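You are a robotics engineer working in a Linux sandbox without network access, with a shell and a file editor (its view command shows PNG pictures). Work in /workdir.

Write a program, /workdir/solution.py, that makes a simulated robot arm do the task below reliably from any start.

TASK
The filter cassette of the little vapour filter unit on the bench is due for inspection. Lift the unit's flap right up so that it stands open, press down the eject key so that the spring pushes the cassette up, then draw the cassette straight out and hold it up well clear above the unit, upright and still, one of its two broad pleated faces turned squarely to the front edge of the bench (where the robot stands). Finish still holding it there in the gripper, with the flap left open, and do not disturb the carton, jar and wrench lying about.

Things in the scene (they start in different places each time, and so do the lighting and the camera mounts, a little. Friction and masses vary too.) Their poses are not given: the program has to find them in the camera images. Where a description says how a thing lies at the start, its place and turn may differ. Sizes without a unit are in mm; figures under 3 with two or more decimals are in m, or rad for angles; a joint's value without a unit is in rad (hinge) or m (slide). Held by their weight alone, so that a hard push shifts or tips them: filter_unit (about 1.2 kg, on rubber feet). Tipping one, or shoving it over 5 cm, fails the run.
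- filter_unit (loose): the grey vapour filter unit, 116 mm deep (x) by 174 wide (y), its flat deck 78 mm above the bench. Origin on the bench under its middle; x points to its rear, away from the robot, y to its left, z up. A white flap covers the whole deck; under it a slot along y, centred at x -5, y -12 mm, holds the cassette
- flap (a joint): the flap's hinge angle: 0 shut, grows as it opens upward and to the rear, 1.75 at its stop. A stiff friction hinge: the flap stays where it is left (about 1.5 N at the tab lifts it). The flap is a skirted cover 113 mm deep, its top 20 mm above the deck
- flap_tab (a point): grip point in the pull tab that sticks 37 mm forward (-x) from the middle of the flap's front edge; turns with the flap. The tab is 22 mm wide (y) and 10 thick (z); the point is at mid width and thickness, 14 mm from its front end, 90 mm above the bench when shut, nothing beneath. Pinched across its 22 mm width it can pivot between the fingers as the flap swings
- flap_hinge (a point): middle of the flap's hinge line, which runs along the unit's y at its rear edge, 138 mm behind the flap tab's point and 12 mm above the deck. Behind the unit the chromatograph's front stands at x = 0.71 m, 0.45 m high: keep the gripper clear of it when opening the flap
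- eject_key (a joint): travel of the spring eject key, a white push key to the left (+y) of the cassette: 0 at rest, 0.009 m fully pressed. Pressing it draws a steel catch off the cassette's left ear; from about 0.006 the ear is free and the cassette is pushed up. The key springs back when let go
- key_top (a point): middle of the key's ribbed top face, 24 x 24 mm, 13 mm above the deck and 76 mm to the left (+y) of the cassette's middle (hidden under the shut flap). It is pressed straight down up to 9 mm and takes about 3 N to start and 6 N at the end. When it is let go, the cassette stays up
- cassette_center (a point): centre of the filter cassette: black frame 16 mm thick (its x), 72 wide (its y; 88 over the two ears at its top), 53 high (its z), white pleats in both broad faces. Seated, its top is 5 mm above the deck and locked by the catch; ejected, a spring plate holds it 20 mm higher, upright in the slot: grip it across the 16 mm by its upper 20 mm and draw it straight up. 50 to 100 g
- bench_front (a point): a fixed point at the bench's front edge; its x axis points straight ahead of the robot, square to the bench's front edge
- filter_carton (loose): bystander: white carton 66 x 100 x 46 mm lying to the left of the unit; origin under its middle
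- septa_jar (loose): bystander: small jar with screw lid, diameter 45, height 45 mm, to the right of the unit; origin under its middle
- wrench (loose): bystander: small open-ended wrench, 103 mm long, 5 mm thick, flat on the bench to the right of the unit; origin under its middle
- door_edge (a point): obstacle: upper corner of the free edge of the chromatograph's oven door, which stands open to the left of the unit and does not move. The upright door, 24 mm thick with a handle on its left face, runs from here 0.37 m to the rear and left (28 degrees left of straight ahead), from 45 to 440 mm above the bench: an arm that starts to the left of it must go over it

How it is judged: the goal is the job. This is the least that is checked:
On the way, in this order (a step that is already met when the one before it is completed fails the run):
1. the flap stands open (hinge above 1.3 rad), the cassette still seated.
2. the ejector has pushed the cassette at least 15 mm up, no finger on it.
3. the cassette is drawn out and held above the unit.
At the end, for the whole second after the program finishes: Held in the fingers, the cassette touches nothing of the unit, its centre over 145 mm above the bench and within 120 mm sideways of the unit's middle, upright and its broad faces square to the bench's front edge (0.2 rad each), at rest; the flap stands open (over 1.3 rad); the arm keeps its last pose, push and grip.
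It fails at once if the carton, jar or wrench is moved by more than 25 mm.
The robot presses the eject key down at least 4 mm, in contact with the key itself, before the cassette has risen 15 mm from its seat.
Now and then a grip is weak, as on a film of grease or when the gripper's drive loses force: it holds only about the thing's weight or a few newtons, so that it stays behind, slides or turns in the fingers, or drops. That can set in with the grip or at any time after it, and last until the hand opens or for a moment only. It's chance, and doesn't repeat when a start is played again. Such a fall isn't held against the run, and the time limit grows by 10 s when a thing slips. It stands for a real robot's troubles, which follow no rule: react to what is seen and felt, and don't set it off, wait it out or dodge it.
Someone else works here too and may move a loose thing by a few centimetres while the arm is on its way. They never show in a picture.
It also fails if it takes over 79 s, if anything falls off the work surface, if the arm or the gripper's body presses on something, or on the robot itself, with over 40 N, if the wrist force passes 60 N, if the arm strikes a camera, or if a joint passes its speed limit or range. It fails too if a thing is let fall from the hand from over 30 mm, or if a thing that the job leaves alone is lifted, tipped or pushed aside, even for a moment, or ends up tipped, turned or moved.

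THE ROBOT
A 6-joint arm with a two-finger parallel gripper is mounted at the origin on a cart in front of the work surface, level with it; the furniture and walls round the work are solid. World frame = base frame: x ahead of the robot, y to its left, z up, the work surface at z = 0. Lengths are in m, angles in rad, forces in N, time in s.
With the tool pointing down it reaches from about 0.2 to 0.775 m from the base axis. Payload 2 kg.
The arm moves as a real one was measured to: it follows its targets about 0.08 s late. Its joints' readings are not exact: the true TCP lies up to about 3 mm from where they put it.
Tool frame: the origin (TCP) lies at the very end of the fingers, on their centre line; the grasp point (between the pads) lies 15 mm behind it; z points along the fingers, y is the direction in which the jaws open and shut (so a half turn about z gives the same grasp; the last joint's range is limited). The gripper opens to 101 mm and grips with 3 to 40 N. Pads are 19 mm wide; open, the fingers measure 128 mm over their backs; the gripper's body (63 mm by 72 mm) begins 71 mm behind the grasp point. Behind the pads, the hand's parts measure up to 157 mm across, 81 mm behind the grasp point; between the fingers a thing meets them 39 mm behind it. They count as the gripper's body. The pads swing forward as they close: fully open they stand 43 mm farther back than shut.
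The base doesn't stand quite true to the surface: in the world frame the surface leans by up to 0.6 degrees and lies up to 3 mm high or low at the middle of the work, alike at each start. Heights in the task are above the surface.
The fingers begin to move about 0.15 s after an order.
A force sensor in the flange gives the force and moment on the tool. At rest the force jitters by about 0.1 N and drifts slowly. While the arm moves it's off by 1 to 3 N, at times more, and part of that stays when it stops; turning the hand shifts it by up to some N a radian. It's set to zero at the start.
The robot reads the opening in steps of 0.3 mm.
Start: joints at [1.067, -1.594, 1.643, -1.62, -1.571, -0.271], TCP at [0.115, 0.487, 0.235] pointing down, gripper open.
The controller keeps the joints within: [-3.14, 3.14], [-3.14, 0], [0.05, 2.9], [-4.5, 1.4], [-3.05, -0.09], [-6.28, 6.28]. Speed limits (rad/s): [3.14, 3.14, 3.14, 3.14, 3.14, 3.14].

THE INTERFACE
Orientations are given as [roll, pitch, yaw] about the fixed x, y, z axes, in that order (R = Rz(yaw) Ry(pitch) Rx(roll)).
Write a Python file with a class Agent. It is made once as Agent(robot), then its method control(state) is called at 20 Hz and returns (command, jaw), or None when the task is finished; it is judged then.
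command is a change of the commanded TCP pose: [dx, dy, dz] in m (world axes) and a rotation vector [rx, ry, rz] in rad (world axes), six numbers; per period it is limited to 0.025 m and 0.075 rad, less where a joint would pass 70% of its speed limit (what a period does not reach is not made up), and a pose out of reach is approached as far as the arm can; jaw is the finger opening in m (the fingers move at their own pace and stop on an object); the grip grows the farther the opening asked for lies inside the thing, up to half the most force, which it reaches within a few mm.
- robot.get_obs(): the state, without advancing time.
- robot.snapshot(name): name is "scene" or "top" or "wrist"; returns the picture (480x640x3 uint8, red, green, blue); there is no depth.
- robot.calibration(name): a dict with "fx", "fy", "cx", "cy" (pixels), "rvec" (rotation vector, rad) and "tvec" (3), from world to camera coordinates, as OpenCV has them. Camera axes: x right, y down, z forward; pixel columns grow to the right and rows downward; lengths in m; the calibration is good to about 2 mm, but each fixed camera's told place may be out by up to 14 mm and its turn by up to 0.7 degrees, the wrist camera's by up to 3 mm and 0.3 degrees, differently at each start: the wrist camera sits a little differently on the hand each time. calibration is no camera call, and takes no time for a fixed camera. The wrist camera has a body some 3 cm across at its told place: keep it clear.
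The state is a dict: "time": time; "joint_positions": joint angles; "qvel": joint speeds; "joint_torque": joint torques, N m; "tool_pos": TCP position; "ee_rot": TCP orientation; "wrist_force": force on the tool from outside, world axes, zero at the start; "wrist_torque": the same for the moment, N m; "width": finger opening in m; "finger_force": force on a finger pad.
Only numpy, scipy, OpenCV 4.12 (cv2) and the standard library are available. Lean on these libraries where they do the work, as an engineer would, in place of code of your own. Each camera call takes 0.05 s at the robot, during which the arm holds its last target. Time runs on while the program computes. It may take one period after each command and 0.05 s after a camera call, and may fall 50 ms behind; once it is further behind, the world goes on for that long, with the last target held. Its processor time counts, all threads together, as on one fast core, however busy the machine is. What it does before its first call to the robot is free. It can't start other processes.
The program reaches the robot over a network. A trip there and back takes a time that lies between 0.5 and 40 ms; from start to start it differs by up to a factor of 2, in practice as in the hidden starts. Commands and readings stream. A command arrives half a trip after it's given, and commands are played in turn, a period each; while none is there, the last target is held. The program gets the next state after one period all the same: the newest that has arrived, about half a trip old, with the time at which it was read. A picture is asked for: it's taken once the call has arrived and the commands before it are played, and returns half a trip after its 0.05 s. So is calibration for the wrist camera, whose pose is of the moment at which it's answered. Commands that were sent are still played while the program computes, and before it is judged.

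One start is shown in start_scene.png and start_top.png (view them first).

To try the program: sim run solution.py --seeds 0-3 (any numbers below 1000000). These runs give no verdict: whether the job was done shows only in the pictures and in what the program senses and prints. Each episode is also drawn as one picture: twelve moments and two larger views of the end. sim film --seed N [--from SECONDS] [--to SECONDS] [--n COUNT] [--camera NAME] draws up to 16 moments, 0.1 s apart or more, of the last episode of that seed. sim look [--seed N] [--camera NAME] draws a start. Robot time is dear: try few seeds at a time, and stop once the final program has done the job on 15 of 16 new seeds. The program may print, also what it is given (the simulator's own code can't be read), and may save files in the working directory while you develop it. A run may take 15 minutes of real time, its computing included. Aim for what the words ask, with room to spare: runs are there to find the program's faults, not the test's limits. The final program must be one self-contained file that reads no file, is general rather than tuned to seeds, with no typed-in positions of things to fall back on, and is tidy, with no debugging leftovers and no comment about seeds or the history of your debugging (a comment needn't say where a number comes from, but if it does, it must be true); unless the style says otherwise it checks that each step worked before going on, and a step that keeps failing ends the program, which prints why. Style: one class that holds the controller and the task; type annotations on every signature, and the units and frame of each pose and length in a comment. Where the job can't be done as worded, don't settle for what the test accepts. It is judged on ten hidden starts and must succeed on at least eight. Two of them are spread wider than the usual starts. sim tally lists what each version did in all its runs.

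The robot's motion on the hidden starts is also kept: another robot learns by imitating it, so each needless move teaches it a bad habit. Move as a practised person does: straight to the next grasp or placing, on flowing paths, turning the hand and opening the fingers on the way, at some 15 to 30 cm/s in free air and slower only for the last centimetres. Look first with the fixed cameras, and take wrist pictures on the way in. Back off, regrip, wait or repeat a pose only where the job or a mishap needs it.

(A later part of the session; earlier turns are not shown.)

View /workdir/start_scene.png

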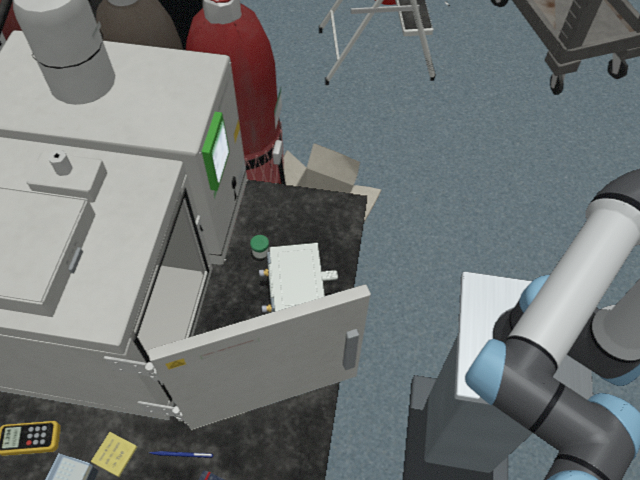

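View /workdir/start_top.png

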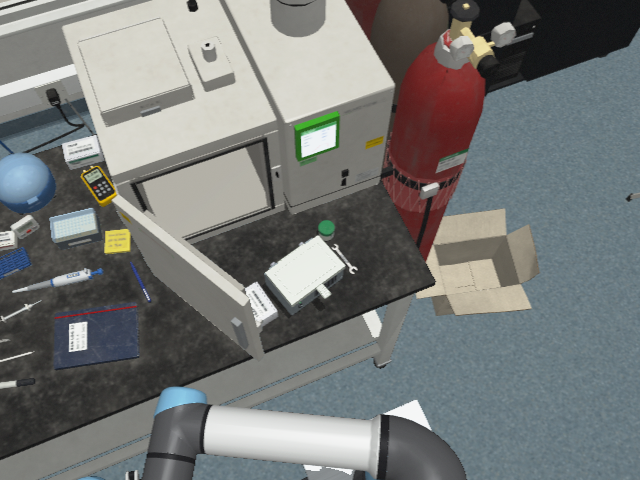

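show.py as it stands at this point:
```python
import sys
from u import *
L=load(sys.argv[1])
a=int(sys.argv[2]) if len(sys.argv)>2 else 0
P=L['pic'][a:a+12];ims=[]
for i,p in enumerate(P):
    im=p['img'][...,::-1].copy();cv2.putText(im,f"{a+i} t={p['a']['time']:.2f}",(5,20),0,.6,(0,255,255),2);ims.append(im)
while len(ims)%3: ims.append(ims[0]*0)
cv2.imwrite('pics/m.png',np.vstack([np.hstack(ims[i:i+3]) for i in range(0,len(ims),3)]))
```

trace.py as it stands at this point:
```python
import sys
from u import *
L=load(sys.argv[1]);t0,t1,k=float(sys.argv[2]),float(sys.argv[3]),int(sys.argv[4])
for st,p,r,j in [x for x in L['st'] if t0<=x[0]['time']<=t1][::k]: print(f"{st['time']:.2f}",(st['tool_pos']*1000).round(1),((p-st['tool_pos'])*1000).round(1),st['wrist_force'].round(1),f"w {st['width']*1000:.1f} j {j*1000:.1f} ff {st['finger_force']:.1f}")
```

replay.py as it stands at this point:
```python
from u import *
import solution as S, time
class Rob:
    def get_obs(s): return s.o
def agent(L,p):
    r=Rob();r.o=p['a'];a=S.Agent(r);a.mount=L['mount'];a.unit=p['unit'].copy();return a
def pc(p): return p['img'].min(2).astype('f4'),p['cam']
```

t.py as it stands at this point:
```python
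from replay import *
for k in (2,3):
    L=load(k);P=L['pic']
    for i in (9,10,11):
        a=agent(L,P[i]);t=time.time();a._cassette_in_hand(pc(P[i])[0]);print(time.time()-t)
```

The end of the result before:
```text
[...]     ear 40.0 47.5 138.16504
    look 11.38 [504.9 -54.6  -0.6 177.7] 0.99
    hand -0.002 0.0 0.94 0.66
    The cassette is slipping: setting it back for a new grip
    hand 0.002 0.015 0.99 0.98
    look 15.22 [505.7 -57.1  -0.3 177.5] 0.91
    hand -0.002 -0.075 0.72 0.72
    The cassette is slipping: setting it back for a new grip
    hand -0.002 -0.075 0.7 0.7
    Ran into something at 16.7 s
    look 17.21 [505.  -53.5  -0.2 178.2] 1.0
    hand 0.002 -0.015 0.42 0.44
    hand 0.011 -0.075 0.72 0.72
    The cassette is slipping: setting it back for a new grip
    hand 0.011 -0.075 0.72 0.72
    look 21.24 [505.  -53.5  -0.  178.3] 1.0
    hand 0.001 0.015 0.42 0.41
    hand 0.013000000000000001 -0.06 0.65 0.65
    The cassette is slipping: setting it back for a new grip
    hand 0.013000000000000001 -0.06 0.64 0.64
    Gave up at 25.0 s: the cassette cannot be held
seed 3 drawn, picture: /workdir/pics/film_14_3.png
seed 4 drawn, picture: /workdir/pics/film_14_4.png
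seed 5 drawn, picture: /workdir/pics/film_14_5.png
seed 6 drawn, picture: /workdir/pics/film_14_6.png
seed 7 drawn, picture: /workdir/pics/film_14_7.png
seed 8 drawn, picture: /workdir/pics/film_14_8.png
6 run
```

```bash
cd /workdir; python3 show.py 9 8; python3 trace.py 9 12.2 18 1; cat > t.py <<'E'
from replay import *
t=[]
for k,ii in ((9,range(9,21)),(4,(9,10)),(6,(9,10)),(7,(9,10)),(8,(9,10))):
    L=load(k);P=L['pic']
    for i in ii:
        p=dict(P[i],cam=L['mount'])
        E=[((0.0432, -0.0065, -.02), (0.0432, -0.002, -.02)),((0.0344, -0.005, .033), (0.0344, 0.006, .033)),((.018,-.008,-.02),(.04,-.008,-.02)),((.012,.0076,.033),(.032,.0076,.033))]
        o=over(p,np.zeros(4),E,np.array([215,150,325,270]),3);cv2.putText(o,f'{k} {i}',(5,20),0,.6,(0,255,255),2);t.append(o)
cv2.imwrite('pics/m2.png',np.vstack([np.hstack(t[i:i+5]) for i in range(0,20,5)]))
E
python3 t.py
```

View /workdir/pics/m2.png

```text
12.20 [502.1 -67.3  82.4] [ 0. -0.  0.] [3.1 8.6 0.1] w 28.1 j 8.0 ff 0.0
12.25 [502.1 -67.3  82.4] [ 0. -0.  0.] [3.4 8.1 0.1] w 21.6 j 8.0 ff 0.0
12.30 [502.1 -67.3  82.4] [-0.  0.  0.] [2.7 8.3 1. ] w 15.6 j 8.0 ff 11.1
12.35 [502.2 -67.3  82.5] [-0.   0.   0.8] [3.  8.9 1.6] w 15.3 j 8.0 ff 20.0
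12.40 [502.1 -67.3  82.5] [-0.   0.   3.4] [3.5 8.5 1.2] w 15.3 j 8.0 ff 20.0
12.45 [502.1 -67.2  82.9] [ 0.1 -0.   7.4] [ 3.6  8.2 -1. ] w 15.3 j 8.0 ff 19.7
12.50 [501.9 -67.2  84.4] [ 0.2 -0.1 10.9] [ 4.   8.3 -1.7] w 15.3 j 8.0 ff 19.7
12.55 [501.9 -67.2  87.5] [ 0.3 -0.1 12.8] [ 3.5  8.9 -2.1] w 15.3 j 8.0 ff 19.7
12.60 [501.9 -67.2  91.9] [ 0.2 -0.1 13.4] [ 3.4  8.2 -1.9] w 15.3 j 8.0 ff 19.7
12.65 [502.  -67.2  96.8] [ 0.1 -0.  13.5] [ 3.   8.4 -1.1] w 15.3 j 8.0 ff 19.7
12.70 [502.1 -67.2 101.8] [ 0.1 -0.  13.5] [ 4.1  8.5 -1.7] w 15.3 j 8.0 ff 19.7
12.75 [502.1 -67.2 106.8] [ 0.  -0.  13.5] [ 3.7  8.6 -1.2] w 15.3 j 8.0 ff 19.7
12.80 [502.1 -67.3 111.8] [ 0.  -0.  14.3] [ 3.8  8.  -0.8] w 15.3 j 8.0 ff 19.7
12.92 [502.3 -67.3 120.1] [-0.2  0.1 13.7] [ 4.1  9.3 -2.8] w 15.3 j 8.0 ff 19.7
12.97 [501.9 -67.2 123. ] [ 0.2 -0.1 19.3] [ 4.1  8.2 -3.3] w 15.3 j 8.0 ff 19.7
13.02 [501.8 -67.1 128.9] [ 0.3 -0.1 20.9] [ 4.4  7.5 -3.1] w 15.3 j 8.0 ff 19.7
13.07 [501.9 -67.2 136.5] [ 0.2 -0.1 19.7] [ 4.4  8.3 -1.8] w 15.3 j 8.0 ff 19.7
13.12 [502.1 -67.3 144.4] [ 0.  -0.  17.3] [ 4.8  9.  -1. ] w 15.3 j 8.0 ff 19.7
13.17 [502.2 -67.3 151.6] [-0.1  0.  14.9] [ 4.7  8.8 -1.5] w 15.3 j 8.0 ff 19.7
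13.22 [502.2 -67.3 157.8] [-0.1  0.  12.8] [ 3.5  8.5 -1.8] w 15.3 j 8.0 ff 19.7
13.27 [502.2 -67.3 163.1] [-0.1  0.  11. ] [ 4.6  8.8 -1.2] w 15.3 j 8.0 ff 19.7
13.32 [502.2 -67.3 167.7] [-0.1  0.   9.5] [ 4.5  9.4 -0.9] w 15.3 j 8.0 ff 19.7
13.37 [502.2 -67.3 171.6] [-0.1  0.   8.2] [ 3.7  8.4 -0.9] w 15.3 j 8.0 ff 19.7
13.42 [502.2 -67.3 175. ] [-0.  0.  7.] [ 3.9  8.5 -0.8] w 15.6 j 8.0 ff 9.7
13.47 [502.2 -67.3 177.9] [-0.   0.   6.1] [ 3.8  8.4 -1. ] w 15.6 j 8.0 ff 8.5
13.52 [502.1 -67.3 180.4] [-0.   0.   3.6] [ 4.8  7.4 -0.9] w 15.6 j 8.0 ff 7.7
13.57 [502.1 -67.3 182.5] [-0.   0.   1.5] [ 4.4  8.3 -0.9] w 15.1 j 8.0 ff 24.2
13.62 [502.2 -67.3 183.6] [-0.1  0.  -0.6] [ 4.6  8.5 -0.5] w 15.1 j 8.0 ff 24.2
13.72 [502.2 -67.3 183.9] [-0.   0.  -3.4] [ 4.   8.9 -1.2] w 15.1 j 8.0 ff 24.2
13.78 [502.2 -67.3 183.4] [-0.   0.  -7.3] [ 4.3  9.  -0.3] w 15.1 j 8.0 ff 24.2
13.82 [502.2 -67.3 181.8] [ -0.1   0.  -11.6] [ 4.6  9.1 -0.1] w 15.1 j 8.0 ff 24.2
13.88 [502.3 -67.3 178.7] [ -0.2   0.1 -14.4] [4.3 8.1 0.1] w 15.1 j 8.0 ff 24.2
13.93 [502.3 -67.3 173.9] [ -0.2   0.1 -15.7] [4.2 9.2 0.3] w 15.1 j 8.0 ff 24.2
13.97 [502.2 -67.2 168.2] [ -0.1   0.  -16. ] [ 4.   8.1 -0.5] w 15.1 j 8.0 ff 24.2
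14.03 [502.2 -67.2 162.2] [ -0.   0. -16.] [4.2 9.4 0.6] w 15.1 j 8.0 ff 24.2
14.07 [502.1 -67.2 156.2] [ -0.    0.  -15.9] [ 2.5  8.8 -0.7] w 15.1 j 8.0 ff 24.2
14.12 [502.1 -67.2 150.2] [  0.    0.  -15.9] [ 3.5  8.8 -0.3] w 15.1 j 8.0 ff 24.2
14.18 [502.1 -67.2 144.2] [  0.    0.  -15.9] [ 3.8  8.9 -0.3] w 15.1 j 8.0 ff 24.2
14.22 [502.1 -67.2 138.2] [  0.    0.  -15.9] [ 4.   8.5 -0.3] w 15.1 j 8.0 ff 24.2
14.28 [502.1 -67.2 132.2] [  0.    0.  -15.9] [ 3.6  8.6 -0.6] w 15.1 j 8.0 ff 24.2
14.32 [502.1 -67.2 126.2] [  0.    0.  -15.7] [4.5 9.1 0.1] w 15.1 j 8.0 ff 24.2
14.38 [502.1 -67.2 120.2] [  0.    0.  -14.8] [ 4.   9.3 -0.5] w 15.1 j 8.0 ff 24.2
14.43 [502.1 -67.2 114.3] [  0.    0.  -13.2] [ 4.   8.1 -0.6] w 15.1 j 8.0 ff 24.2
14.47 [502.  -67.1 108.8] [  0.1  -0.  -11.4] [ 4.2  9.7 -1. ] w 15.1 j 8.0 ff 24.2
14.53 [502.  -67.1 104. ] [ 0.1 -0.  -9.8] [ 4.   9.  -1.1] w 15.1 j 8.0 ff 24.2
14.57 [502.  -67.1  99.9] [ 0.1 -0.  -8.4] [ 3.2  9.3 -0.8] w 15.1 j 8.0 ff 24.2
14.62 [502.  -67.1  96.4] [ 0.1 -0.  -7.3] [ 4.   8.5 -1.1] w 15.1 j 8.0 ff 24.2
14.68 [502.  -67.1  93.3] [ 0.1 -0.  -6.3] [ 3.3  8.2 -0.9] w 15.1 j 8.0 ff 24.2
14.72 [502.  -67.1  90.6] [ 0.1 -0.  -5.3] [ 4.   8.3 -1.4] w 15.1 j 8.0 ff 24.2
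14.78 [502.  -67.1  88.4] [ 0.1 -0.  -3.9] [ 3.5  9.3 -1.7] w 15.1 j 8.0 ff 24.2
14.82 [502.  -67.1  86.5] [ 0.1 -0.  -2. ] [3.2 8.9 1. ] w 15.1 j 8.0 ff 24.6
14.88 [502.1 -67.2  85.2] [ 0.   0.  -0.8] [3.  8.6 0.6] w 15.1 j 32.0 ff 24.6
14.93 [502.1 -67.2  84.6] [ 0.   0.  -0.2] [3.4 8.5 1.2] w 15.1 j 32.0 ff 24.5
14.97 [502.1 -67.2  84.5] [ 0.   0.  -0.1] [2.9 8.7 1.5] w 15.1 j 32.0 ff 24.5
15.03 [502.1 -67.2  84.5] [ 0.  0. -0.] [2.9 8.8 1.4] w 15.1 j 32.0 ff 24.5
15.07 [502.1 -67.2  84.4] [ 0.  0. -0.] [3.5 8.6 0. ] w 19.0 j 32.0 ff 0.0
15.12 [502.1 -67.1  84.4] [ 0. -0. -0.] [3.3 8.7 0.2] w 25.3 j 32.0 ff 0.0
15.18 [502.1 -67.1  84.4] [-0. -0.  0.] [3.8 8.7 0.2] w 31.2 j 32.0 ff 0.0
15.22 [502.1 -67.1  84.4] [ 0.2 -0.8 -0.2] [3.4 8.6 0.1] w 32.1 j 32.0 ff 0.0
15.33 [502.1 -67.2  84.4] [ 0.6 -2.3 -1. ] [3.2 8.7 0.1] w 32.1 j 32.0 ff 0.0
15.38 [502.3 -67.7  84.3] [ 0.6 -2.1 -1.6] [3.7 9.1 0. ] w 32.1 j 32.0 ff 0.0
15.43 [502.6 -68.6  83.9] [ 0.3 -1.1 -1.1] [3.6 9.3 0.2] w 32.1 j 8.0 ff 0.0
15.48 [502.7 -69.3  83.2] [ 0.1 -0.5 -0.5] [3.5 9.3 0.1] w 32.1 j 8.0 ff 0.0
15.53 [502.8 -69.6  82.8] [ 0.1 -0.2 -0.1] [ 3.5  9.3 -0. ] w 32.1 j 8.0 ff 0.0
15.58 [502.8 -69.7  82.7] [ 0.  -0.1  0. ] [3.5 9.2 0.2] w 32.1 j 8.0 ff 0.0
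15.63 [502.8 -69.8  82.7] [ 0. -0.  0.] [3.7 9.1 0.1] w 28.1 j 8.0 ff 0.0
15.68 [502.9 -69.8  82.7] [-0. -0.  0.] [ 3.5  9.2 -0.1] w 21.6 j 8.0 ff 0.0
15.73 [502.8 -69.8  82.7] [0. 0. 0.] [2.7 8.6 0.2] w 15.6 j 8.0 ff 10.9
15.78 [502.9 -69.8  82.8] [-0.   0.   0.9] [3.1 8.7 1.5] w 15.3 j 8.0 ff 20.1
15.83 [502.9 -69.8  82.8] [-0.   0.   3.4] [3.5 9.  1.1] w 15.3 j 8.0 ff 20.1
15.88 [502.8 -69.8  83.2] [ 0.1 -0.   7.4] [ 3.9  8.6 -1.5] w 15.3 j 8.0 ff 19.8
15.93 [502.6 -69.7  84.7] [ 0.2 -0.1 10.9] [ 3.9  8.8 -2.3] w 15.3 j 8.0 ff 19.8
15.98 [502.6 -69.7  87.8] [ 0.3 -0.1 12.8] [ 3.8  8.2 -2.8] w 15.3 j 8.0 ff 19.8
16.03 [502.6 -69.7  92.2] [ 0.2 -0.1 13.4] [ 3.3  8.  -1.6] w 15.3 j 8.0 ff 19.8
16.08 [502.7 -69.7  97.1] [ 0.1 -0.  13.5] [ 3.8  7.9 -2.3] w 15.3 j 8.0 ff 19.8
16.13 [502.8 -69.8 102.1] [ 0.1 -0.  13.5] [ 3.4  8.6 -1.7] w 15.3 j 8.0 ff 19.8
16.18 [502.8 -69.8 107.1] [ 0.  -0.  13.5] [ 3.8  8.9 -1.7] w 15.3 j 8.0 ff 19.8
16.23 [502.8 -69.8 112.2] [ 0.1 -0.5  8.2] [ 3.7  8.1 -1.1] w 15.3 j 8.0 ff 19.8
16.41 [503.  -69.9 120.6] [-0.  -0.6 -2.5] [ 3.4  8.9 -1.3] w 15.3 j 8.0 ff 19.8
16.46 [503.  -70.2 120.4] [ 0.  -0.3 -6.4] [ 3.3  8.5 -0.9] w 15.3 j 8.0 ff 19.8
16.51 [503.1 -70.8 119.2] [ -0.1   0.2 -10.8] [ 3.7  7.9 -0.1] w 15.3 j 8.0 ff 19.8
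16.56 [503.2 -71.1 116.3] [ -0.2   0.5 -13.1] [ 3.1  9.  -0.2] w 15.3 j 8.0 ff 19.8
16.61 [503.  -70.4 111.8] [ -0.   -0.2 -13.2] [ 3.1 10.4 -0.5] w 15.3 j 8.0 ff 19.8
16.66 [503.  -70.1 106.7] [-0.  0.  5.] [ 1.7 14.4 11.6] w 15.3 j 8.0 ff 21.8
16.71 [503.4 -69.9 103.1] [-0.4 -0.2  8.6] [ 3.5 17.5 10.4] w 15.3 j 8.0 ff 22.5
16.76 [502.5 -69.8 105.4] [ 0.6 -0.3  6.2] [ 3.   9.3 -2.1] w 15.3 j 8.0 ff 20.4
16.81 [503.1 -70.1 109.9] [-0.  -0.   1.8] [3.7 8.6 0.9] w 15.3 j 8.0 ff 20.5
16.86 [503.2 -70.1 111.4] [-0.2  0.   0.2] [ 3.5  8.4 -1.1] w 15.3 j 32.0 ff 20.5
16.91 [503.1 -70.1 111.7] [-0.1 -0.   0. ] [ 3.3  8.5 -1.4] w 15.3 j 32.0 ff 20.4
16.96 [503.  -70.1 111.7] [-0. -0.  0.] [ 3.5  8.6 -1.6] w 15.3 j 32.0 ff 20.4
17.01 [503.  -70.1 111.6] [ 0. -0.  0.] [ 3.4  8.5 -1.6] w 15.3 j 32.0 ff 20.4
17.06 [503.  -70.1 111.6] [ 0. -0.  0.] [ 3.3  8.8 -0.4] w 19.3 j 32.0 ff 0.0
17.11 [503.  -70.1 111.7] [ 0. -0.  0.] [ 3.7  8.6 -0.4] w 25.6 j 32.0 ff 0.0
17.16 [503.  -70.1 111.7] [-0. -0.  0.] [ 3.5  8.9 -0.2] w 31.2 j 32.0 ff 0.0
17.21 [503.  -70.1 111.7] [-0.1  0.3 -0.8] [ 3.4  8.7 -0.8] w 32.1 j 32.0 ff 0.0
17.32 [503.  -70.1 111.7] [-0.2  1.  -3.3] [ 3.7  8.8 -0.6] w 32.1 j 32.0 ff 0.0
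17.37 [503.  -70.  111.2] [-0.4  1.9 -7.1] [ 3.6  9.3 -0.2] w 32.1 j 32.0 ff 0.0
17.42 [503.  -69.3 109.7] [-0.5  2.  -9.9] [4.2 9.6 1.1] w 32.1 j 32.0 ff 0.0
17.47 [502.8 -68.4 106.6] [ -0.5   1.5 -10.5] [3.7 8.7 0.3] w 32.1 j 32.0 ff 0.0
17.52 [502.6 -67.7 102.7] [-0.4  1.1 -9.9] [3.6 7.5 0.1] w 32.1 j 32.0 ff 0.0
17.57 [502.5 -67.4  98.8] [-0.3  1.  -8.7] [3.3 7.7 0.5] w 32.1 j 32.0 ff 0.0
17.62 [502.3 -67.1  95.1] [-0.1  0.8 -7.4] [ 3.4  8.5 -0.2] w 32.1 j 32.0 ff 0.0
17.67 [502.2 -66.8  92.1] [-0.1  0.6 -6.4] [3.3 9.  0.5] w 32.1 j 32.0 ff 0.0
17.72 [502.2 -66.5  89.3] [ 0.   0.3 -5.5] [3.6 9.  0.2] w 32.1 j 32.0 ff 0.0
17.77 [502.1 -66.3  87. ] [ 0.   0.1 -4.2] [3.6 9.3 0.1] w 32.1 j 32.0 ff 0.0
17.82 [502.1 -66.2  85.1] [ 0.   0.  -2.3] [ 3.7  8.8 -0.4] w 32.1 j 32.0 ff 0.0
17.87 [502.1 -66.2  83.7] [ 0.1 -0.  -0.8] [ 3.2  9.  -0.3] w 32.1 j 8.0 ff 0.0
17.92 [502.1 -66.2  83. ] [ 0.1 -0.  -0.1] [ 3.9  8.2 -0.2] w 32.1 j 8.0 ff 0.0
17.97 [502.1 -66.2  82.8] [ 0.1 -0.   0. ] [3.9 8.4 0.3] w 32.1 j 8.0 ff 0.0
```

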